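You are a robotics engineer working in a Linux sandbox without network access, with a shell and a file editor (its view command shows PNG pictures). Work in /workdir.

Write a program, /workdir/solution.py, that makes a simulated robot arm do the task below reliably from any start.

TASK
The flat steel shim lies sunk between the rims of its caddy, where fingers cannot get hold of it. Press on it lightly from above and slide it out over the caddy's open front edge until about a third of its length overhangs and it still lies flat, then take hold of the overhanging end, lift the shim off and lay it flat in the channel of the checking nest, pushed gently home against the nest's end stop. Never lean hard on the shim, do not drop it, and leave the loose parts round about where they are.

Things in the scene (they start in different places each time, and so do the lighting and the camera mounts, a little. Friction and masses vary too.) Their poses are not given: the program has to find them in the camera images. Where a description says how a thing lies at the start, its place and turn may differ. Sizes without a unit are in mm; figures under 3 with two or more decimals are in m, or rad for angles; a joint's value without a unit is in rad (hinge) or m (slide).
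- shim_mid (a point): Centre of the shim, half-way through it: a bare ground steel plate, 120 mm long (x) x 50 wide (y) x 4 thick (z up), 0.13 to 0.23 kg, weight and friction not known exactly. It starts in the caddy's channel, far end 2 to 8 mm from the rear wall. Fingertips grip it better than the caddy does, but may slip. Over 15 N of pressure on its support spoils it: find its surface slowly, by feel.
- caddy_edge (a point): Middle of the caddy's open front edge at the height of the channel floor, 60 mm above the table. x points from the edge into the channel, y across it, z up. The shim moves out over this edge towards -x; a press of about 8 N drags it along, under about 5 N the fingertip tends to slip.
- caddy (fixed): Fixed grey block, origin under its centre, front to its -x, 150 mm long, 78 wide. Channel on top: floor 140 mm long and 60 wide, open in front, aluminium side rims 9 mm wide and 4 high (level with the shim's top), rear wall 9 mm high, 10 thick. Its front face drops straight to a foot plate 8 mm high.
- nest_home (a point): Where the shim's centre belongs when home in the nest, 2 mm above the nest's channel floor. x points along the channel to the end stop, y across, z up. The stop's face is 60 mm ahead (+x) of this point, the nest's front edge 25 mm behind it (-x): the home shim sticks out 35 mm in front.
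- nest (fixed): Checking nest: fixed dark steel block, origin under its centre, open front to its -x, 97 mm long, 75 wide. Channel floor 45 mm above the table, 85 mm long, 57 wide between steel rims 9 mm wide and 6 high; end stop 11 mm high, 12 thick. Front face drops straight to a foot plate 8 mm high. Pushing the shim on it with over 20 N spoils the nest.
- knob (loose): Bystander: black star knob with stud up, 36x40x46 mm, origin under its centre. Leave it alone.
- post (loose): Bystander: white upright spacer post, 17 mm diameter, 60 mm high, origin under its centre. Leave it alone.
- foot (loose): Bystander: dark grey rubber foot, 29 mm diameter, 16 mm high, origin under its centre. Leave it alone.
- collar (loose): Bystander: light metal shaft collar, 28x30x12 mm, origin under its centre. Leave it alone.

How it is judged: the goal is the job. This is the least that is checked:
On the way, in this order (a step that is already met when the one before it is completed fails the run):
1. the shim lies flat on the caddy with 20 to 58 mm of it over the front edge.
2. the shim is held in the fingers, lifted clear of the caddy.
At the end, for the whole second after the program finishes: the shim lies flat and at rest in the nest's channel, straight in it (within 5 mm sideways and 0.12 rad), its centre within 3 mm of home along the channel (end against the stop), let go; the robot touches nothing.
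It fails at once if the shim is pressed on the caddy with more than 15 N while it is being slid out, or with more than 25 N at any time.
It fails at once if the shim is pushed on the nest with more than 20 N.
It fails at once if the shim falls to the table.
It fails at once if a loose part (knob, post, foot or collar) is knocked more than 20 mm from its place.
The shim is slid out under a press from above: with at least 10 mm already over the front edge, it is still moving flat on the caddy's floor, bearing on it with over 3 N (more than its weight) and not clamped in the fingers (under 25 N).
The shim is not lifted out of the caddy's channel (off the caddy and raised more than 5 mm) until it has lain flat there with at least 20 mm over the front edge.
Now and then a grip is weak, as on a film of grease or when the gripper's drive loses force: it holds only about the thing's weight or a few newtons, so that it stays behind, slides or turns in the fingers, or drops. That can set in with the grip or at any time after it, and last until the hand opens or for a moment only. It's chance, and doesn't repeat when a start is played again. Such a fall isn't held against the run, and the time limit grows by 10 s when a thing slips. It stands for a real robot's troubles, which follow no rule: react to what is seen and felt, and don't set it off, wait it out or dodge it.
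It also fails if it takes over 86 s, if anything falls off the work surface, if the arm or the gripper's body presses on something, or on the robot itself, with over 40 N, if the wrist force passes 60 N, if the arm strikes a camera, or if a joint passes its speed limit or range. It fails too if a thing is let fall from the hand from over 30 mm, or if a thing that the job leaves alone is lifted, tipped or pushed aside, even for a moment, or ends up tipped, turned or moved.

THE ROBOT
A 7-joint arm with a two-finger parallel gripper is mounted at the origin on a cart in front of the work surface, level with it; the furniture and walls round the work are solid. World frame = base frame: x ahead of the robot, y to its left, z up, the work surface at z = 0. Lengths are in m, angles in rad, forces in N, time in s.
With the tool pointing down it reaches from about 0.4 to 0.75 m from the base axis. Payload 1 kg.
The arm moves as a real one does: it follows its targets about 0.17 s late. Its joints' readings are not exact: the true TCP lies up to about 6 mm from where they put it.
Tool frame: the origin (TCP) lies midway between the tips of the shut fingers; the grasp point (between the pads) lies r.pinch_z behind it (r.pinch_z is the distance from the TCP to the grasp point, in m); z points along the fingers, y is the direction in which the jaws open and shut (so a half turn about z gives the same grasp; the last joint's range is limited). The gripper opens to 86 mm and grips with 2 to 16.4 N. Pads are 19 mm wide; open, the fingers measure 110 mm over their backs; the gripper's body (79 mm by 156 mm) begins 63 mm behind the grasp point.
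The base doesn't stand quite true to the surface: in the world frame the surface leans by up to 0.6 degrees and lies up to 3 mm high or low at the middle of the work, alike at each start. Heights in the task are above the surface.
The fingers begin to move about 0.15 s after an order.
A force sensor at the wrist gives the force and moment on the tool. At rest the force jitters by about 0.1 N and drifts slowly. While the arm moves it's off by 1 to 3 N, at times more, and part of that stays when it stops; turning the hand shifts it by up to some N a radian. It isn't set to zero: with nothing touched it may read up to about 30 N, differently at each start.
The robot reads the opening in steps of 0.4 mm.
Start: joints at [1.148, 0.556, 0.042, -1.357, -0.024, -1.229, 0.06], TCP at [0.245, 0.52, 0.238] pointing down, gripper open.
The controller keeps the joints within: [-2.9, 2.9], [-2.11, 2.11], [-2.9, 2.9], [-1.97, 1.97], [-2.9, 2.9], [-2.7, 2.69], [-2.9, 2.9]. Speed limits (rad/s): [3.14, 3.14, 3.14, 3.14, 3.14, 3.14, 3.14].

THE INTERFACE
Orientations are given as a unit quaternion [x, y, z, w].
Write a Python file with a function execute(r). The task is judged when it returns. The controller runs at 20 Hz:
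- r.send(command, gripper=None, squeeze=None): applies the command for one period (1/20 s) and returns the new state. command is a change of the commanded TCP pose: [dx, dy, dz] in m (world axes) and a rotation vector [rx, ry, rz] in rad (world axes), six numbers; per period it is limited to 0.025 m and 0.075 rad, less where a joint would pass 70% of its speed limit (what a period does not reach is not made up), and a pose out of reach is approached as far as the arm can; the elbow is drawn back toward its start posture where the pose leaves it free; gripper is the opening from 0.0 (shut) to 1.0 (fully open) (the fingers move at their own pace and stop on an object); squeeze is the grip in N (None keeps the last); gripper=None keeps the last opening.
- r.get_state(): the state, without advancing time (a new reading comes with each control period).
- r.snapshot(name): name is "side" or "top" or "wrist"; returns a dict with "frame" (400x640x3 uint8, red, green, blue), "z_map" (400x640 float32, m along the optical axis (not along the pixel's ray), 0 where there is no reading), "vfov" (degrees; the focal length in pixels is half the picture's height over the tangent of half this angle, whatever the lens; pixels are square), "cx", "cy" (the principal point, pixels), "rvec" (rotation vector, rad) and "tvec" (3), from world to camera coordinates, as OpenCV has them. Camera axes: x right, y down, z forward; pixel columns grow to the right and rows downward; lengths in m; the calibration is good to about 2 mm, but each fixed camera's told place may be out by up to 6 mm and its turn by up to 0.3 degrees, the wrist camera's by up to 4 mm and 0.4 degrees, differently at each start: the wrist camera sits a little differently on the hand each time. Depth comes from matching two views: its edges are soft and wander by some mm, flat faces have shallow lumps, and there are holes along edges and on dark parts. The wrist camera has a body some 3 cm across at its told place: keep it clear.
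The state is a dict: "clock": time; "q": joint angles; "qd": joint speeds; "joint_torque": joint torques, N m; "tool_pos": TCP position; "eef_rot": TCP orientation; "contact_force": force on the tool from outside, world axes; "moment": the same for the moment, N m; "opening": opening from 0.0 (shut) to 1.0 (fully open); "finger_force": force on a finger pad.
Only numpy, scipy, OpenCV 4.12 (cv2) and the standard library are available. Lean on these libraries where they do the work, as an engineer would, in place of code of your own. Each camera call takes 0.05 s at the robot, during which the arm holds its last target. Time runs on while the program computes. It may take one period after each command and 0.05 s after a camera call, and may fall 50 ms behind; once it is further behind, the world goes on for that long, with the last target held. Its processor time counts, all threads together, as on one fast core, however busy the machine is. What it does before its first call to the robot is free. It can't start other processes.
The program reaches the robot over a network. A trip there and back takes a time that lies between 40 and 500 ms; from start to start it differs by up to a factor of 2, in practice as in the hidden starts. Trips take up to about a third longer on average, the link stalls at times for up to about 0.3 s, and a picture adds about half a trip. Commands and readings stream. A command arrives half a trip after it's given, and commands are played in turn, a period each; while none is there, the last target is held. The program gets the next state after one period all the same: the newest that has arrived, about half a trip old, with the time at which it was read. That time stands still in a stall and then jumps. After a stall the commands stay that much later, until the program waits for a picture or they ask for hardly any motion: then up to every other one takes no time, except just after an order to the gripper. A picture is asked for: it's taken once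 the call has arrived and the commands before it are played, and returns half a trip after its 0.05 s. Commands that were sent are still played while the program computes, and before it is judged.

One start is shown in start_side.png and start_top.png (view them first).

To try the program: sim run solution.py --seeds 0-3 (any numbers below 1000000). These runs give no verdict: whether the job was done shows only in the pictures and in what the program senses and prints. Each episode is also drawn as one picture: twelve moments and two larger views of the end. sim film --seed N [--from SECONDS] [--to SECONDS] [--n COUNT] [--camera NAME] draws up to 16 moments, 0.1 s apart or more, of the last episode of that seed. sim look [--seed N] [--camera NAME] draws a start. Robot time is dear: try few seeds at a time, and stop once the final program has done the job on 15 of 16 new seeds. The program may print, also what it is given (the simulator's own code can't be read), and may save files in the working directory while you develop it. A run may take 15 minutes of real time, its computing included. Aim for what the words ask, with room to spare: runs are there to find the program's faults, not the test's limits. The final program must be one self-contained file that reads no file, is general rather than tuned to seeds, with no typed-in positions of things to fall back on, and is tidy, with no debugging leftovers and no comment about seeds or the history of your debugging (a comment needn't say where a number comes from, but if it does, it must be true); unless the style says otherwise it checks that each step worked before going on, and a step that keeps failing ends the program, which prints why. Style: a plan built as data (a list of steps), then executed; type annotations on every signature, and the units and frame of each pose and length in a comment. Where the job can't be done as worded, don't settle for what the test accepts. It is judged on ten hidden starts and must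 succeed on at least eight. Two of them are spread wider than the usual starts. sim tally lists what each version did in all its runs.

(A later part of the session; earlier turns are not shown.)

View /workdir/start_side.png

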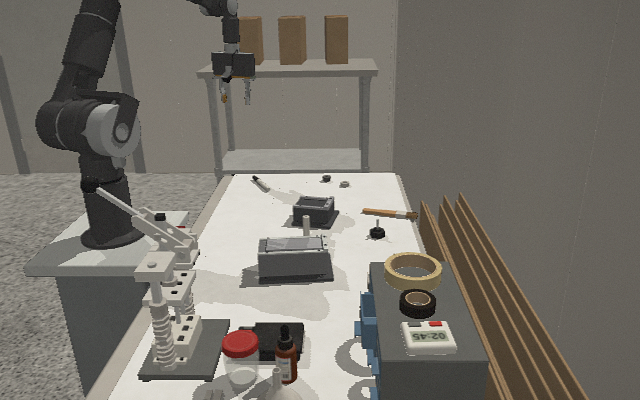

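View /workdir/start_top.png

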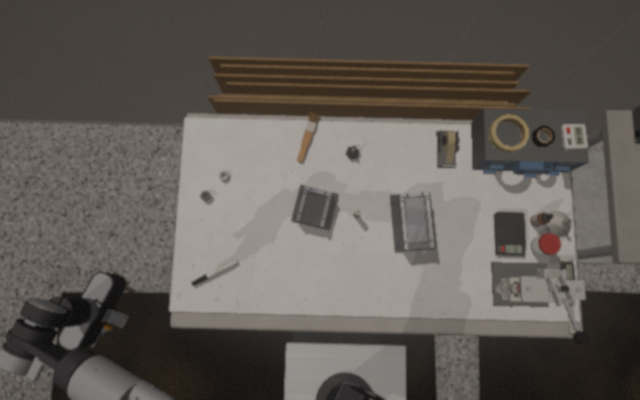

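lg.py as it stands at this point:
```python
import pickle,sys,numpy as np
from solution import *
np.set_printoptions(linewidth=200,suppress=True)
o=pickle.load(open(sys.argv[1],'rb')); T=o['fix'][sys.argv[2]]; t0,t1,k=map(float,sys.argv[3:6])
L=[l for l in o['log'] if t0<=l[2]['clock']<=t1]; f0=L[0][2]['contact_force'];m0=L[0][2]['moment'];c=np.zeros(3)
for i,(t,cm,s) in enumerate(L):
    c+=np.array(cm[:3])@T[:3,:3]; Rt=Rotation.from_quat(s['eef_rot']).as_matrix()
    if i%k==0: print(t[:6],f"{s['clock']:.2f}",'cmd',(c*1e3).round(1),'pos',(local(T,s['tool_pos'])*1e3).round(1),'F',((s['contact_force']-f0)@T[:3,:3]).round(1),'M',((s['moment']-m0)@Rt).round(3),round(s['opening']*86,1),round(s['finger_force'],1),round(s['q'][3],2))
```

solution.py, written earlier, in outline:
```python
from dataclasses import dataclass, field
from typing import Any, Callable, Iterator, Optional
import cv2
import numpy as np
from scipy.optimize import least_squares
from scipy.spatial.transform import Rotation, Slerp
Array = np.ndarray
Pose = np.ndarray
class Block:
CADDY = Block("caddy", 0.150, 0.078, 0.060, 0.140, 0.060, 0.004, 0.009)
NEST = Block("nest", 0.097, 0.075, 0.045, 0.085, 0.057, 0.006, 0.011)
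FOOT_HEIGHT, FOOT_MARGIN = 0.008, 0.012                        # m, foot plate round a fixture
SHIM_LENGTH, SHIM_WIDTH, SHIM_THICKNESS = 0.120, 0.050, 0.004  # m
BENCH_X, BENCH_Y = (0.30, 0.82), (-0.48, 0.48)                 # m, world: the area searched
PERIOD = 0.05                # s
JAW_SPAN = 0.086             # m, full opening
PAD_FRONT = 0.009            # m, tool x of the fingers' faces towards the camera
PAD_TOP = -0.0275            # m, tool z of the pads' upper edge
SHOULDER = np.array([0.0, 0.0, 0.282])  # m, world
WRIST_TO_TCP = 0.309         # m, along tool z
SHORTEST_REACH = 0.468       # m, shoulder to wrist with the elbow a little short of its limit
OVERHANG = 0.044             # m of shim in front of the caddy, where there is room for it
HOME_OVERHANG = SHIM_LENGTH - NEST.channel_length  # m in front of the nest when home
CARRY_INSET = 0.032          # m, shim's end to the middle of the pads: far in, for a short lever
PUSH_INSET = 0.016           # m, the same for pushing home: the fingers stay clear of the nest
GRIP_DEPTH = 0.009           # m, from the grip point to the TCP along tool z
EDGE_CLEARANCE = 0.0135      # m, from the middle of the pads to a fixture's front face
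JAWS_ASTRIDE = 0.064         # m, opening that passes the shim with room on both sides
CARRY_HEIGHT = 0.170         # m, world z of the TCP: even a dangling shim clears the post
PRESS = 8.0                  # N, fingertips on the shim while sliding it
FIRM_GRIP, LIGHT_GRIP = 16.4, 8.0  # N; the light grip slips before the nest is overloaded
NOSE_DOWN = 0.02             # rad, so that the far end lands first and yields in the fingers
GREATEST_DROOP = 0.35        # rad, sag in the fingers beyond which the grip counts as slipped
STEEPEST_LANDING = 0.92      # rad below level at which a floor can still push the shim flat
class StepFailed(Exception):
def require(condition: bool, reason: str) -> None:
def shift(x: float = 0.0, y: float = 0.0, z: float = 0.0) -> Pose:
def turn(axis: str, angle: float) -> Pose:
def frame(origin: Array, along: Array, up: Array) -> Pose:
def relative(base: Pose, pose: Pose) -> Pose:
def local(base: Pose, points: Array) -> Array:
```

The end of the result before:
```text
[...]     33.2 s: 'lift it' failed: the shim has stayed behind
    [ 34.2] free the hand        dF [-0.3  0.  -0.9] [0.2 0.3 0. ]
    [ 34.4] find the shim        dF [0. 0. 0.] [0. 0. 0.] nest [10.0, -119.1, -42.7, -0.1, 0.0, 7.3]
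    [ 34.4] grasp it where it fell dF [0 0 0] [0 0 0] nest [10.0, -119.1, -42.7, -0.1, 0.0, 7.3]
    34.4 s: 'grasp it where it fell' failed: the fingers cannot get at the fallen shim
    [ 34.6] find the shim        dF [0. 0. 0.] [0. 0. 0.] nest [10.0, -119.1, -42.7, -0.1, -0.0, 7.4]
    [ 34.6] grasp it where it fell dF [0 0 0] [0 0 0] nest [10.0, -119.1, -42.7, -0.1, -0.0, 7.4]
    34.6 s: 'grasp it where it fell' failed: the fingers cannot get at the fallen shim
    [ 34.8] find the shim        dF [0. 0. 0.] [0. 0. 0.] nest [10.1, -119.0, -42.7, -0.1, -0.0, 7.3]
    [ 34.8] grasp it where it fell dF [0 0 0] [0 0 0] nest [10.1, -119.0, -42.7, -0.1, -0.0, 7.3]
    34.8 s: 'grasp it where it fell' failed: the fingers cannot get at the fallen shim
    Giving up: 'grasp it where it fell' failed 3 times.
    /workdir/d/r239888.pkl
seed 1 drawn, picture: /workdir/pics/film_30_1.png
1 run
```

```bash
cd /workdir; cat > sh.py <<'E'
import pickle,sys,numpy as np
from solution import *
o=pickle.load(open(sys.argv[1],'rb')); t0,t1=map(float,sys.argv[2:4]); rows=[]
for tag,n,s,st in o['shots']:
    if n=='wrist' and t0<=st['clock']<=t1:
        d=cv2.applyColorMap(np.clip((s['z_map']-.08)/.3*255,0,255).astype('u1'),cv2.COLORMAP_TURBO)
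        im=np.hstack([s['frame'][...,::-1],d]); cv2.putText(im,f"{tag} {st['clock']:.1f}",(5,20),0,.7,(0,0,255),2); rows.append(im)
cv2.imwrite(sys.argv[4],np.vstack(rows[:4]))
E
python3 sh.py d/r238860.pkl 24 36 a.png; python3 sh.py d/r239888.pkl 26 34.5 b.png; python3 lg.py d/r238860.pkl nest 32 35.5 4;  python3 lg.py d/r238860.pkl nest 38.5 43.5 4; echo; python3 lg.py d/r239888.pkl nest 29 33.3 3; sim film --seed 5 --from 25 --to 48 --n 16
```

View /workdir/a.png

View /workdir/b.png

```text
grasp  32.00 cmd [-0.  -0.  -0.2] pos [-77.2 101.8 -33.6] F [0. 0. 0.] M [0. 0. 0.] 63.9 0.0 -1.79
grasp  32.20 cmd [-0. -0. -1.] pos [-77.  102.1 -32.9] F [-0.1  0.1 -0.1] M [-0.017 -0.003  0.01 ] 63.9 0.0 -1.8
grasp  32.40 cmd [-0.  -0.  -1.8] pos [-77.  102.2 -33.3] F [ 0.  -0.1 -0.1] M [-0.014 -0.008 -0.   ] 63.9 0.0 -1.8
grasp  32.60 cmd [-0.  -0.  -2.6] pos [-76.9 102.2 -33.9] F [-0.1 -0.2  0.1] M [-0.012 -0.002 -0.001] 63.9 0.0 -1.8
grasp  32.80 cmd [-0.  -0.  -3.4] pos [-76.9 102.3 -34.6] F [-0.1 -0.2  0.3] M [-0.008  0.012  0.004] 63.9 0.0 -1.8
grasp  33.00 cmd [-0.  -0.  -4.2] pos [-76.8 102.3 -35.2] F [ 0.1 -0.   0.2] M [-0.017 -0.001 -0.006] 63.9 0.0 -1.8
grasp  33.20 cmd [-0.1 -0.  -5. ] pos [-76.7 102.4 -35.8] F [ 0.  -0.1  0.2] M [-0.017  0.001  0.003] 63.9 0.0 -1.8
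grasp  33.39 cmd [-0.1 -0.  -5.8] pos [-76.6 102.5 -36.3] F [-0.  -0.   0.3] M [-0.018  0.004 -0.003] 63.9 0.0 -1.8
grasp  33.59 cmd [-0.1 -0.  -6.6] pos [-76.5 102.6 -36.9] F [-0.2 -0.   0. ] M [-0.011  0.002 -0.008] 63.9 0.0 -1.8
grasp  33.80 cmd [-0.1 -0.  -7.4] pos [-76.3 102.7 -37.4] F [ 0.  -0.1  0.6] M [-0.017 -0.001  0.01 ] 63.9 0.0 -1.8
grasp  34.00 cmd [-0.1 -0.  -8.2] pos [-76.8 102.4 -39.2] F [ 0.1 -0.3  0.1] M [-0.018 -0.004 -0.001] 63.9 0.0 -1.8
grasp  34.20 cmd [-0.1 -0.  -9. ] pos [-77.  102.2 -40.3] F [ 0.3 -0.1  0.1] M [-0.012 -0.006 -0.   ] 63.9 0.0 -1.8
grasp  34.39 cmd [-0.1 -0.  -9.8] pos [-77.  102.2 -41.1] F [ 0.1 -0.   0. ] M [-0.019 -0.007  0.001] 63.9 0.0 -1.81
grasp  34.59 cmd [ -0.1  -0.  -10.6] pos [-77.  102.2 -41.9] F [ 0.1  0.2 -0.1] M [-0.02  -0.003  0.002] 63.9 0.0 -1.81
grasp  34.79 cmd [ -0.1  -0.  -11.4] pos [-77.  102.2 -42.8] F [ 0.2 -0.2  0.2] M [-0.01   0.001  0.004] 63.9 0.0 -1.81
grasp  35.00 cmd [ -0.1  -0.  -11.8] pos [-77.  102.2 -43.2] F [-0.6 -0.1  3.6] M [-0.193 -0.002 -0.003] 63.9 1.7 -1.81
grasp  35.19 cmd [-0.   0.1 -9.7] pos [-77.  102.2 -43.3] F [-1.4  0.2  8.7] M [-0.441  0.025 -0.006] 63.9 4.2 -1.81
grasp  38.52 cmd [-0.  -0.  -0.2] pos [-78.1 102.8 -33.5] F [0. 0. 0.] M [0. 0. 0.] 63.9 0.0 -1.81
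grasp  38.71 cmd [-0. -0. -1.] pos [-78.  102.7 -34.2] F [-0.1 -0.   0.1] M [ 0.002 -0.     0.008] 63.9 0.0 -1.81
grasp  38.92 cmd [-0.  -0.  -1.8] pos [-78.  102.7 -35. ] F [0.  0.2 0.3] M [0.001 0.004 0.003] 63.9 0.0 -1.81
grasp  39.11 cmd [-0.  -0.  -2.6] pos [-78.  102.7 -35.8] F [ 0.1  0.2 -0. ] M [0.002 0.007 0.009] 63.9 0.0 -1.81
grasp  39.32 cmd [-0.  -0.  -3.4] pos [-78.  102.7 -36.6] F [-0.1  0.1  0. ] M [0.001 0.007 0.012] 63.9 0.0 -1.81
grasp  39.52 cmd [-0.  -0.  -4.2] pos [-78.  102.7 -37.4] F [-0. -0. -0.] M [-0.003  0.002 -0.001] 63.9 0.0 -1.81
grasp  39.72 cmd [-0.1 -0.  -5. ] pos [-78.1 102.7 -38.2] F [ 0.1 -0.2 -0.1] M [0.001 0.004 0.003] 63.9 0.0 -1.81
grasp  39.92 cmd [-0.1 -0.  -5.8] pos [-78.1 102.7 -39. ] F [-0.2 -0.  -0.2] M [-0.002  0.001  0.013] 63.9 0.0 -1.81
grasp  40.12 cmd [-0.1 -0.  -6.6] pos [-78.  102.6 -39.8] F [-0.2 -0.1  0.1] M [-0.001  0.008  0.003] 63.9 0.0 -1.82
grasp  40.32 cmd [-0.1 -0.  -7.4] pos [-78.  102.6 -40.6] F [ 0.1 -0.1 -0.1] M [ 0.001  0.    -0.003] 63.9 0.0 -1.82
grasp  40.52 cmd [-0.1 -0.  -8.2] pos [-78.  102.6 -41.4] F [ 0.  -0.  -0.1] M [-0.005  0.004  0.008] 63.9 0.0 -1.82
grasp  40.72 cmd [-0.1 -0.  -9. ] pos [-78.  102.5 -42.2] F [-0.1  0.   0.1] M [0.007 0.008 0.004] 63.9 0.0 -1.82
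grasp  40.92 cmd [-0.1 -0.  -9.8] pos [-78.  102.5 -42.9] F [ 0.   0.5 -0.2] M [-0.     0.     0.005] 63.9 0.0 -1.82
grasp  41.12 cmd [-0.1 -0.  -9.7] pos [-78.  102.5 -43.2] F [-1.3  0.3  4.2] M [-0.122  0.03   0.01 ] 63.9 2.2 -1.82
grasp  41.32 cmd [-0.2 -0.  -8.7] pos [-78.  102.5 -43.2] F [-2.2  0.3  7.2] M [-0.215  0.061  0.007] 63.9 3.6 -1.82
grasp  41.52 cmd [-0.2 -0.  -8.7] pos [-78.  102.5 -43.2] F [-2.   0.2  7.2] M [-0.216  0.058  0.013] 63.9 3.6 -1.82
grasp  41.72 cmd [-0.2 -0.  -8.7] pos [-77.9 102.5 -43.2] F [-2.2  0.3  7.1] M [-0.22   0.065  0.007] 63.9 3.6 -1.82
grasp  41.92 cmd [-0.2 -0.  -8.7] pos [-76.7 102.4 -43.2] F [0.2 0.5 4.4] M [-0.05  -0.01   0.008] 55.2 2.0 -1.82
grasp  42.12 cmd [-0.2 -0.  -8.7] pos [-77.1 102.3 -43.2] F [ 0.1 -0.5  4.9] M [0.075 0.159 0.029] 49.8 17.6 -1.82
lift i 42.32 cmd [-0.2 -0.  -7.7] pos [-77.1 102.3 -43.2] F [-0.3 -0.1  5.2] M [-0.014  0.063  0.015] 49.8 17.7 -1.82
lift i 42.52 cmd [-0.1 -0.  -3.6] pos [-77.1 102.3 -43.2] F [ 0.2 -0.2  5.1] M [0.043 0.076 0.013] 49.8 17.7 -1.82
lift i 42.72 cmd [-0.1  0.   2.3] pos [-81.2 102.1 -42.5] F [-1.3 -0.4 -1.7] M [-0.046  0.009 -0.   ] 49.8 16.4 -1.82
lift i 42.92 cmd [0.  0.  8.3] pos [-81.2 101.7 -35. ] F [-0.4 -0.3 -1.5] M [-0.06  -0.021  0.01 ] 49.8 16.4 -1.82
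lift i 43.12 cmd [ 0.   0.  12.3] pos [-81.1 101.3 -28. ] F [-0.6 -0.2 -1.2] M [-0.031 -0.039  0.011] 49.8 16.4 -1.82
lift i 43.47 cmd [ 0.1  0.  13.3] pos [-78.4 102.6 -21.4] F [ 0.3  0.3 -1.3] M [-0.    -0.06   0.007] 49.8 16.4 -1.81

grasp  29.03 cmd [-0.  -0.  -0.2] pos [ -16.4 -125.   -34.9] F [0. 0. 0.] M [0. 0. 0.] 63.9 0.0 -1.9
grasp  29.18 cmd [-0.  -0.  -0.8] pos [ -16.6 -124.8  -35.4] F [-0.3  0.3 -0.1] M [ 0.006  0.003 -0.009] 63.9 0.0 -1.9
grasp  29.33 cmd [-0.  -0.  -1.4] pos [ -16.6 -124.6  -36. ] F [-0.3 -0.2 -0.2] M [ 0.001 -0.01  -0.001] 63.9 0.0 -1.9
grasp  29.48 cmd [-0. -0. -2.] pos [ -16.7 -124.5  -36.6] F [-0.3  0.  -0.1] M [-0.     0.004 -0.001] 63.9 0.0 -1.9
grasp  29.63 cmd [-0.  -0.  -2.6] pos [ -16.7 -124.5  -37.2] F [ 0.  -0.2 -0. ] M [ 0.004  0.001 -0.005] 63.9 0.0 -1.9
grasp  29.78 cmd [-0.  -0.  -3.2] pos [ -16.7 -124.5  -37.8] F [-0.4 -0.1 -0.1] M [ 0.006 -0.009 -0.003] 63.9 0.0 -1.9
grasp  29.94 cmd [-0.  -0.  -3.8] pos [ -16.8 -124.5  -38.4] F [-0.3 -0.  -0. ] M [ 0.01   0.007 -0.005] 63.9 0.0 -1.9
grasp  30.08 cmd [-0.  -0.  -4.4] pos [ -16.8 -124.5  -39. ] F [-0.4 -0.2  0. ] M [ 0.004 -0.004  0.003] 63.9 0.0 -1.9
grasp  30.23 cmd [-0. -0. -5.] pos [ -16.7 -124.5  -39.6] F [-0.4  0.  -0.1] M [-0.003 -0.002 -0.005] 63.9 0.0 -1.9
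grasp  30.38 cmd [-0.  -0.  -5.6] pos [ -16.7 -124.5  -40.2] F [-0.3  0.1  0. ] M [ 0.004 -0.006 -0.001] 63.9 0.0 -1.9
grasp  30.53 cmd [-0.1 -0.1 -6.2] pos [ -16.8 -124.5  -40.8] F [-0.3  0.1 -0.2] M [ 0.003 -0.001 -0.005] 63.9 0.0 -1.9
grasp  30.68 cmd [-0.1 -0.1 -6.8] pos [ -16.7 -124.5  -41.4] F [-0.2  0.3 -0.1] M [-0.001  0.001 -0.01 ] 63.9 0.0 -1.9
grasp  30.83 cmd [-0.1 -0.1 -7.4] pos [ -16.7 -124.5  -42. ] F [-0.2 -0.1 -0. ] M [-0.001  0.004 -0.008] 63.9 0.0 -1.9
grasp  30.98 cmd [-0.1 -0.1 -7.7] pos [ -16.7 -124.6  -42.2] F [-0.2  0.3  3. ] M [-0.035 -0.123  0.021] 63.9 1.5 -1.9
grasp  31.13 cmd [-0.  -0.1 -6.7] pos [ -16.7 -124.5  -42.4] F [-0.5  0.9  6.7] M [-0.072 -0.293  0.061] 63.9 3.4 -1.9
grasp  31.29 cmd [-0.  -0.1 -6.6] pos [ -16.7 -124.6  -42.4] F [-0.6  0.8  6.7] M [-0.066 -0.29   0.057] 63.9 3.3 -1.9
grasp  31.43 cmd [-0.  -0.1 -6.6] pos [ -16.7 -124.6  -42.4] F [-0.5  0.8  6.5] M [-0.058 -0.272  0.052] 63.9 3.3 -1.9
grasp  31.58 cmd [-0.  -0.1 -6.6] pos [ -16.7 -124.6  -42.4] F [-0.6  0.8  6.2] M [-0.049 -0.26   0.05 ] 63.9 3.2 -1.9
grasp  31.73 cmd [-0.  -0.1 -6.6] pos [ -16.7 -124.6  -42.4] F [-0.7  0.8  6.3] M [-0.043 -0.257  0.056] 63.9 3.1 -1.9
grasp  31.88 cmd [-0.  -0.1 -6.6] pos [ -16.3 -127.4  -42.4] F [ 0.  -3.1  3.1] M [-0.609 -0.118  0.043] 54.1 1.5 -1.9
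grasp  32.03 cmd [-0.  -0.1 -6.6] pos [ -16.5 -126.5  -42.4] F [-0.1 -2.2  3.1] M [-0.548 -0.128  0.015] 49.4 16.9 -1.9
lift i 32.18 cmd [-0.  -0.1 -6.2] pos [ -16.7 -125.1  -42.3] F [-0.3 -0.6  4.6] M [-0.262 -0.178  0.04 ] 49.4 13.1 -1.9
lift i 32.34 cmd [-0.  -0.1 -3.9] pos [ -16.8 -125.1  -42.4] F [-0.1 -0.4  4.4] M [-0.198 -0.137  0.037] 49.4 12.8 -1.9
lift i 32.48 cmd [ 0.  -0.  -0.2] pos [ -17.  -125.   -42.3] F [-0.1 -0.2  2.4] M [-0.138 -0.011  0.026] 49.4 12.7 -1.9
lift i 32.63 cmd [0.1 0.  4.4] pos [ -18.6 -124.8  -41.4] F [-0.5 -0.3 -1.7] M [-0.008  0.055  0.001] 49.1 12.7 -1.9
lift i 32.78 cmd [0.1 0.  9. ] pos [ -17.4 -123.6  -36.2] F [-0.5  0.4 -0. ] M [ 0.022  0.011 -0.004] 9.0 0.0 -1.9
lift i 32.93 cmd [ 0.1  0.1 12.7] pos [ -17.1 -123.   -30.8] F [-0.4 -0.   0.2] M [-0.001 -0.002 -0.004] 0.4 0.0 -1.89
lift i 33.08 cmd [ 0.1  0.1 14.9] pos [ -16.9 -122.3  -26.2] F [-0.7 -0.6 -0.1] M [-0.008 -0.009  0.006] 0.4 0.0 -1.89
free t 33.24 cmd [ 0.1  0.1 15.4] pos [ -16.5 -123.4  -22.5] F [-0.4 -0.4  0.4] M [-0.001 -0.006  0.003] 0.4 0.0 -1.89
picture: /workdir/pics/part_0_5.png
```

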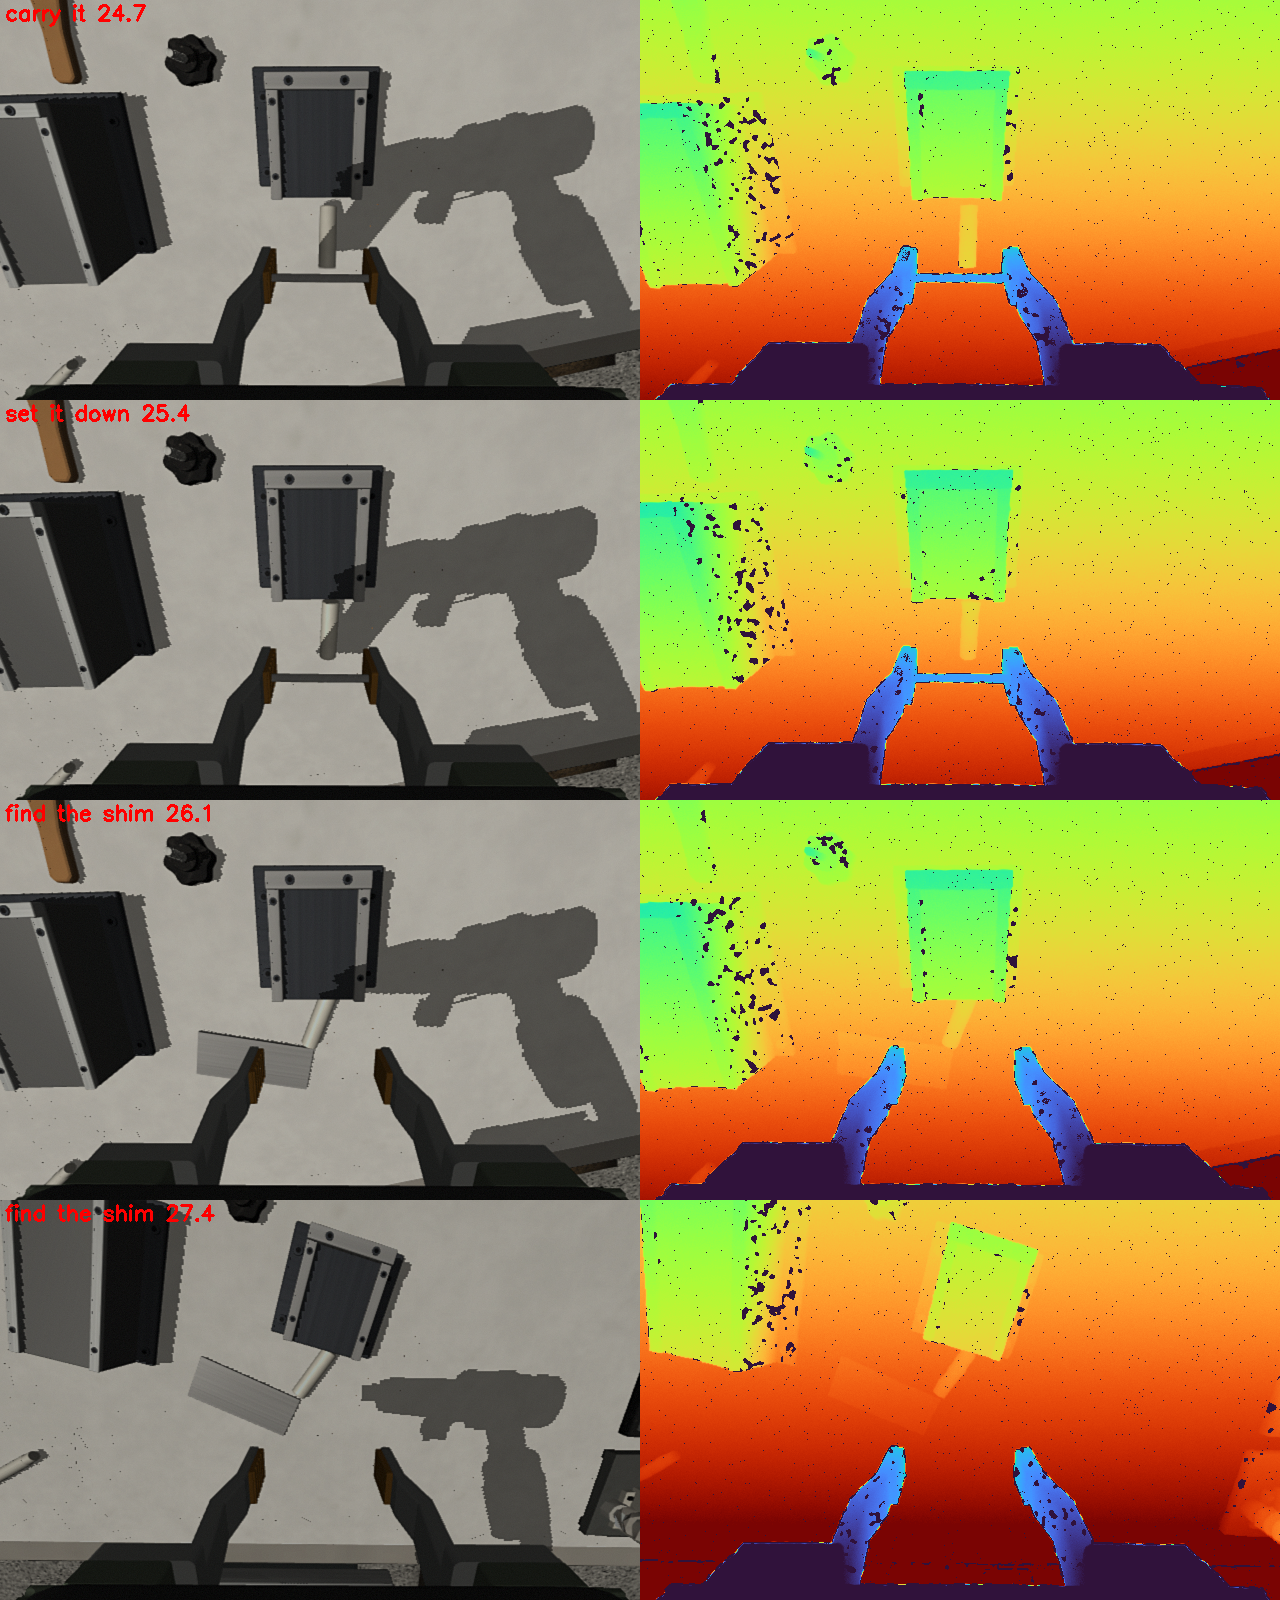

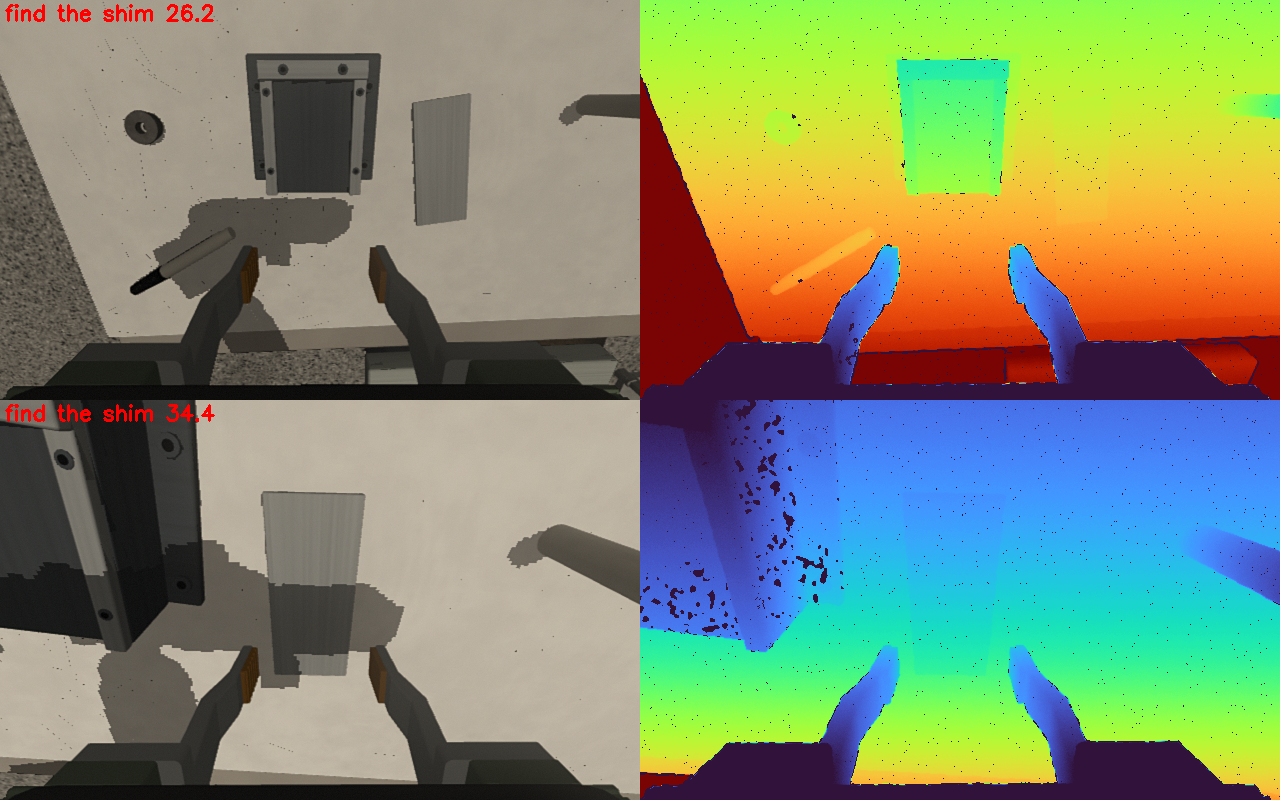

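View /workdir/pics/part_0_5.png

```bash
cd /workdir; python3 sh.py d/r239388.pkl 25 49 a.png; python3 lg.py d/r239388.pkl nest 27 48 6 | cut -c1-130
```

View /workdir/a.png

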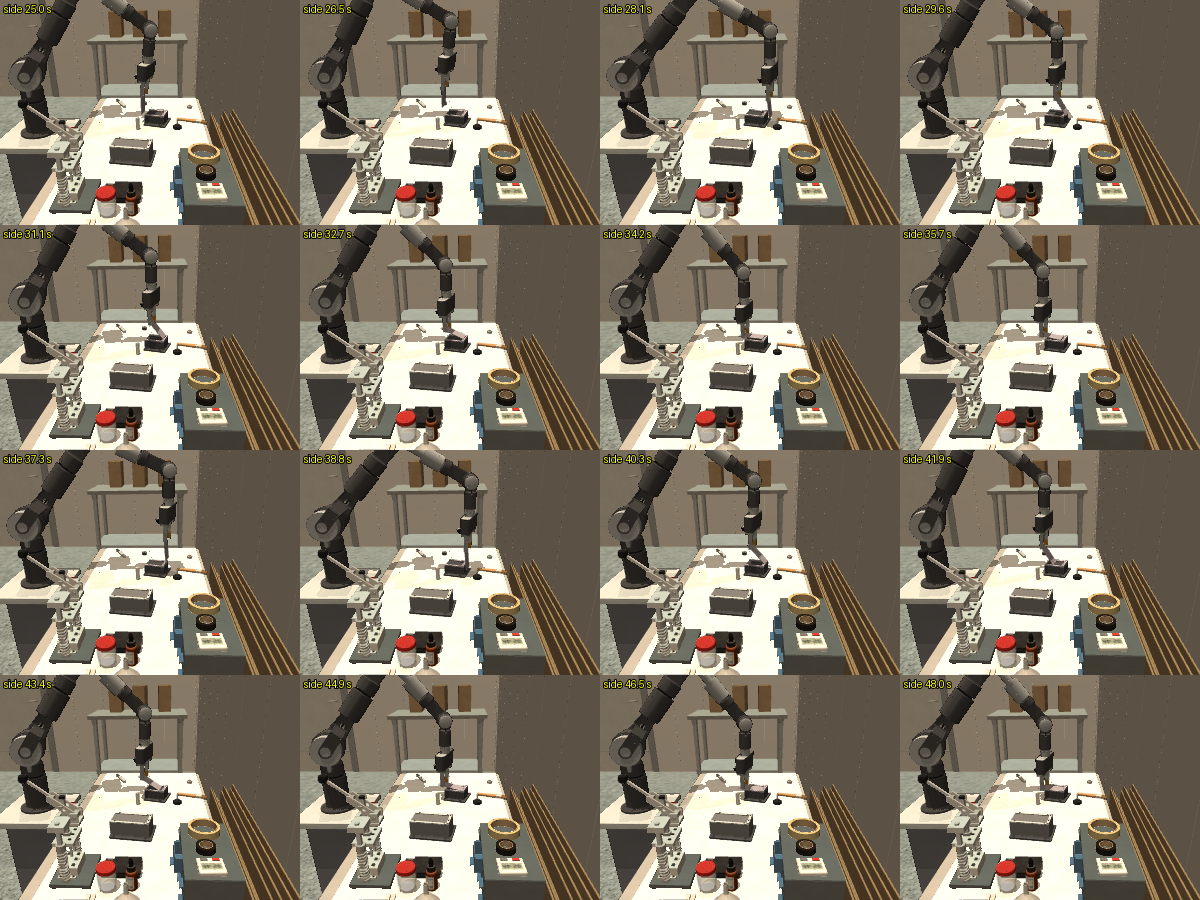

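```text
set it 27.00 cmd [ 4.8 -0.5  0. ] pos [ 75.1   1.8 123.3] F [0. 0. 0.] M [0. 0. 0.] 50.2 4.0 -1.4
set it 27.31 cmd [ 8.8 -0.9 -5.1] pos [112.   -1.9 121.9] F [-0.3 -0.3  0.2] M [-0.041 -0.032  0.032] 50.2 4.0 -1.33
set it 27.61 cmd [  8.8  -0.9 -25.7] pos [117.6   0.2 114. ] F [ 0.2 -0.8  0.8] M [-0.007 -0.006  0.036] 50.2 4.0 -1.33
set it 27.91 cmd [  8.8  -0.9 -42.4] pos [115.5  -1.   90.8] F [-0.3 -0.   0.2] M [-0.027 -0.058  0.033] 50.2 4.0 -1.35
set it 28.21 cmd [  7.   -0.8 -43.8] pos [115.2  -1.7  78.9] F [-0.5 -0.3  0. ] M [-0.034 -0.059  0.035] 50.2 4.0 -1.37
set it 28.51 cmd [ -1.9  -0.4 -43.8] pos [111.7  -3.4  74.9] F [-0.4 -0.4  0.3] M [-0.021 -0.044  0.035] 50.2 4.0 -1.38
set it 28.80 cmd [-16.7   0.1 -43.8] pos [100.9   0.7  76.5] F [-1.3 -0.5  0.1] M [-0.015 -0.052  0.025] 50.2 4.0 -1.41
set it 29.10 cmd [-34.7   0.4 -43.8] pos [85.8  0.1 78. ] F [ 0.5 -0.6 -0.7] M [-0.03   0.063  0.03 ] 50.2 4.0 -1.46
set it 29.41 cmd [-52.6   0.1 -43.8] pos [67.1  0.  78.2] F [ 0.2 -0.9 -0.2] M [-0.044  0.08   0.037] 50.2 4.0 -1.52
set it 29.70 cmd [-67.2  -0.4 -43.8] pos [50.3 -0.4 78.2] F [ 0.  -0.3  0.2] M [-0.018  0.071  0.027] 50.2 4.0 -1.57
set it 30.01 cmd [-75.9  -0.8 -43.8] pos [36.5 -1.  78.1] F [ 0.3 -0.4  1.1] M [-0.02  -0.005  0.042] 50.2 4.0 -1.61
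set it 30.30 cmd [-77.6  -0.9 -43.8] pos [29.9 -1.4 78. ] F [ 0.  -0.3  0.9] M [-0.018 -0.001  0.039] 50.2 4.0 -1.63
set it 30.61 cmd [-77.6  -0.9 -43.8] pos [28.9 -1.5 77.9] F [ 0.2 -0.1  0.9] M [0.002 0.028 0.054] 50.2 4.0 -1.63
set it 30.91 cmd [-77.6  -0.9 -43.8] pos [28.8 -1.5 77.9] F [ 0.2 -0.2  0.9] M [-0.003  0.021  0.039] 50.2 4.0 -1.63
set it 31.21 cmd [-77.6  -0.9 -48.8] pos [28.8 -1.5 78. ] F [-0.4 -0.4  1.2] M [-0.043 -0.067  0.057] 50.2 4.0 -1.63
set it 31.50 cmd [-84.2  -0.9 -56.3] pos [28.9 -0.9 74.1] F [-0.1 -0.2  1.4] M [-0.016 -0.089  0.045] 50.2 4.0 -1.64
set it 31.81 cmd [-91.6  -0.9 -63.8] pos [20.4 -1.2 63.9] F [-0.5 -0.5  1. ] M [-0.012 -0.049  0.023] 50.2 4.0 -1.67
set it 32.11 cmd [-97.6  -0.9 -71.3] pos [13.4 -1.4 56.1] F [-0.3 -0.4  0.6] M [-0.027  0.013  0.032] 50.2 4.0 -1.69
set it 32.41 cmd [-102.4   -0.9  -78.8] pos [ 7.6 -1.4 48.5] F [-0.1 -0.6  0.6] M [-0.032  0.008  0.028] 50.2 4.0 -1.72
set it 32.71 cmd [-106.4   -0.9  -86.3] pos [ 3.  -1.4 41. ] F [-0.2 -0.4  0.6] M [-0.024  0.016  0.039] 50.2 4.0 -1.73
set it 33.01 cmd [-109.5   -0.9  -93.8] pos [-0.8 -1.4 33.5] F [-0.  -0.2  1. ] M [0.007 0.003 0.039] 50.2 4.0 -1.75
set it 33.31 cmd [-112.    -0.9 -101.3] pos [-3.8 -1.4 26. ] F [ 0.3 -0.3  0.9] M [-0.009  0.025  0.046] 50.2 4.0 -1.76
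set it 33.61 cmd [-113.6   -0.9 -107.6] pos [-6.  -1.4 18.7] F [ 0.1 -0.4  1. ] M [-0.017  0.012  0.023] 50.2 4.0 -1.77
set it 33.91 cmd [-114.5   -0.9 -112.4] pos [-7.4 -1.5 12.8] F [ 0.  -0.6  1.1] M [0.008 0.014 0.041] 50.2 4.0 -1.78
set it 34.21 cmd [-115.    -0.9 -116. ] pos [-8.2 -1.5  8.8] F [-0.1 -0.3  1.2] M [-0.011 -0.006  0.052] 50.2 4.0 -1.78
set it 34.51 cmd [-115.3   -0.9 -118.8] pos [-8.4 -1.5  6.2] F [-0.8 -0.4  4.2] M [-0.119 -0.105  0.044] 50.2 5.4 -1.78
set it 34.81 cmd [-115.3   -0.9 -119.6] pos [-8.3 -1.5  5.7] F [-3.5 -0.6 16.1] M [-0.463 -0.555  0.113] 50.2 11.6 -1.78
set it 35.29 cmd [-115.3   -0.9 -117.5] pos [-8.2 -1.5  5.6] F [-4.2 -0.5 19.1] M [-0.549 -0.651  0.137] 50.2 12.9 -1.78
set it 35.59 cmd [-115.    -0.7  -89.7] pos [-9.4 -1.9  6.5] F [1.6 0.1 0.6] M [0.094 0.184 0.047] 50.2 4.0 -1.78
set it 35.89 cmd [-114.6   -0.4  -44.3] pos [-10.4  -1.3  42.6] F [-0.2  0.4  0.4] M [ 0.004 -0.061  0.039] 50.2 4.0 -1.76
set it 36.18 cmd [-114.2   -0.2   -8. ] pos [-9.9 -1.  85.8] F [-0.7 -0.4  0.6] M [-0.034 -0.054  0.023] 50.2 4.0 -1.72
set it 36.49 cmd [-109.8    0.3   -0. ] pos [ -8.2  -0.8 116.8] F [-0.2 -0.2  0.4] M [-0.028 -0.047  0.037] 50.2 4.0 -1.69
set it 36.78 cmd [-56.4   2.8  -0. ] pos [  9.6   0.6 126.2] F [-0.3 -1.2  0.7] M [-0.032 -0.019  0.035] 50.2 4.0 -1.63
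set it 37.08 cmd [-2.   1.2  0. ] pos [ 65.6   2.  125.2] F [-0.  -0.2 -0.1] M [ 0.005 -0.011  0.032] 50.2 4.0 -1.44
set it 37.19 cmd [ 2.5  0.8 -5.4] pos [ 86.3   1.  124.6] F [-0.1 -0.6  0.9] M [-0.013  0.009  0.005] 50.2 4.0 -1.37
set it 37.69 cmd [  2.5   0.8 -26.6] pos [108.2   0.3 121.2] F [-0.7 -0.9  0.4] M [-0.023 -0.019  0.015] 50.2 4.0 -1.29
set it 37.99 cmd [  2.5   0.8 -41.5] pos [109.9   0.8 104.9] F [-0.3  0.2  0.6] M [-0.019 -0.026  0.008] 50.2 4.0 -1.31
set it 38.29 cmd [  0.5   1.  -41.8] pos [108.9   0.3  84.6] F [ 0.  -0.8 -0.1] M [-0.025 -0.028 -0.015] 50.2 4.0 -1.33
set it 38.59 cmd [ -6.9   1.6 -41.9] pos [108.4   0.3  79.8] F [ 0.1 -0.9  0.3] M [-0.025  0.006  0.007] 50.2 4.0 -1.34
set it 38.88 cmd [-19.2   2.5 -41.9] pos [102.9  -2.1  75.8] F [-0.2 -1.1 -0.4] M [-0.045 -0.008  0.005] 50.2 4.0 -1.36
set it 39.19 cmd [-35.1   3.2 -41.9] pos [92.5  2.9 79.2] F [ 0.1 -0.7  0.5] M [-0.016  0.088  0.012] 50.2 4.0 -1.39
set it 39.49 cmd [-53.2   3.6 -41.9] pos [78.   2.8 79.9] F [ 0.2 -0.7  0.2] M [-0.016  0.116  0.006] 50.2 4.0 -1.44
set it 39.78 cmd [-71.7   3.5 -41.9] pos [61.3  3.2 80.1] F [-0.1 -0.3  0.5] M [ 0.008  0.095 -0.002] 50.2 4.0 -1.49
set it 40.08 cmd [-89.    3.  -41.9] pos [42.8  3.2 80.1] F [ 0.1 -1.   0.2] M [-0.026  0.1   -0.012] 50.2 4.0 -1.55
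set it 40.39 cmd [-103.5    2.2  -41.9] pos [24.2  2.8 80. ] F [-0.3 -1.1  1. ] M [-0.014  0.025 -0.004] 50.2 4.0 -1.6
set it 40.68 cmd [-113.9    1.4  -41.8] pos [ 9.1  2.1 80. ] F [0.3 0.3 1. ] M [0.003 0.019 0.011] 50.2 4.0 -1.64
set it 40.99 cmd [-119.3    0.9  -41.8] pos [-3.5  1.2 80. ] F [ 0.4 -0.8  0.5] M [-0.029  0.023 -0.   ] 50.2 4.0 -1.68
set it 41.29 cmd [-120.     0.8  -41.8] pos [-11.    0.5  79.9] F [ 0.1 -0.3  0.6] M [-0.002  0.03   0.005] 50.2 4.0 -1.7
set it 41.59 cmd [-120.     0.8  -41.8] pos [-13.4   0.3  79.9] F [ 0.1 -0.5  0.7] M [0.    0.034 0.007] 50.2 4.0 -1.71
set it 41.89 cmd [-120.     0.8  -41.8] pos [-13.6   0.3  79.9] F [-0.  -0.4  0.8] M [0.004 0.026 0.002] 50.2 4.0 -1.71
set it 42.19 cmd [-120.     0.8  -48.1] pos [-13.4   0.3  79.9] F [-0.6 -0.7  1.7] M [-0.071 -0.094  0.029] 50.2 4.0 -1.71
set it 42.48 cmd [-120.     0.8  -55.6] pos [-13.4   0.8  73.6] F [-1.1 -0.7  1. ] M [-0.022 -0.137 -0.007] 50.2 4.0 -1.71
set it 42.78 cmd [-120.     0.8  -63.1] pos [-13.4   0.2  64.6] F [-0.8 -0.4  1.5] M [ 0.012 -0.099  0.001] 50.2 4.0 -1.72
set it 43.09 cmd [-120.     0.8  -70.6] pos [-13.6   0.3  56.6] F [-1.  -0.2  1.1] M [-0.012 -0.102 -0.006] 50.2 4.0 -1.73
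set it 43.39 cmd [-120.     0.8  -78.1] pos [-13.6   0.3  49.1] F [-0.7 -0.5  1. ] M [-0.001 -0.084  0.008] 50.2 4.0 -1.73
set it 43.69 cmd [-120.     0.8  -85.6] pos [-13.6   0.3  41.6] F [-0.3 -1.   1.1] M [-0.006 -0.087  0.003] 50.2 4.0 -1.74
set it 43.98 cmd [-120.     0.8  -93.1] pos [-13.6   0.3  34.3] F [-0.4 -0.5  1.4] M [-0.02  -0.063  0.006] 50.2 4.0 -1.74
set it 44.29 cmd [-120.     0.8 -100.3] pos [-13.6   0.3  26.6] F [-0.3 -0.7  1.3] M [-0.003 -0.062  0.005] 50.2 4.0 -1.75
set it 44.59 cmd [-120.     0.8 -105.9] pos [-13.6   0.3  19.9] F [-0.6 -0.5  1.5] M [-0.003 -0.075 -0.006] 50.2 4.0 -1.75
set it 44.89 cmd [-120.     0.8 -110.2] pos [-13.6   0.3  14.6] F [-0.8 -0.6  1.2] M [-0.012 -0.056 -0.005] 50.2 4.0 -1.75
set it 45.19 cmd [-120.     0.8 -113.4] pos [-13.6   0.2  10.6] F [-1.  -0.5  1.3] M [ 0.022 -0.077 -0.009] 50.2 4.0 -1.75
set it 45.49 cmd [-120.     0.8 -115.8] pos [-13.7   0.3   7.6] F [-0.3 -0.5  1.1] M [-0.025 -0.069  0.003] 50.2 4.0 -1.76
set it 45.78 cmd [-120.     0.8 -117.7] pos [-13.7   0.4   5.4] F [-0.4 -0.6  0.9] M [-0.024 -0.056  0.008] 50.2 4.0 -1.76
set it 46.09 cmd [-120.     0.8 -119.1] pos [-13.6   0.4   3.6] F [-0.8 -0.4  1.2] M [-0.011 -0.076 -0.004] 50.2 4.0 -1.76
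set it 46.39 cmd [-120.     0.8 -120.2] pos [-13.6   0.3   2.3] F [-0.6 -0.5  1.3] M [-0.001 -0.079 -0.013] 50.2 4.0 -1.76
set it 46.69 cmd [-120.     0.8 -121.1] pos [-13.6   0.3   1.3] F [-0.7 -0.5  1.2] M [-0.002 -0.06  -0.011] 50.2 4.0 -1.76
set it 46.99 cmd [-120.     0.8 -122. ] pos [-13.6   0.3   0.4] F [-0.6 -0.6  1.1] M [ 0.014 -0.064 -0.01 ] 50.2 4.0 -1.76
set it 47.29 cmd [-120.     0.8 -122.9] pos [-13.6   0.3  -0.5] F [-0.8 -0.4  0.9] M [ 0.009 -0.064 -0.002] 50.2 4.0 -1.76
free t 47.58 cmd [-120.     0.8 -123. ] pos [-13.6   0.3  -0.7] F [-1.6 -0.4  5.1] M [-0.019 -0.298  0.004] 50.2 4.0 -1.76
free t 47.89 cmd [-120.     0.8 -123. ] pos [-13.2   0.4  -1.7] F [-0.3 -0.1  1.6] M [ 0.014 -0.034 -0.001] 63.2 0.0 -1.76
```

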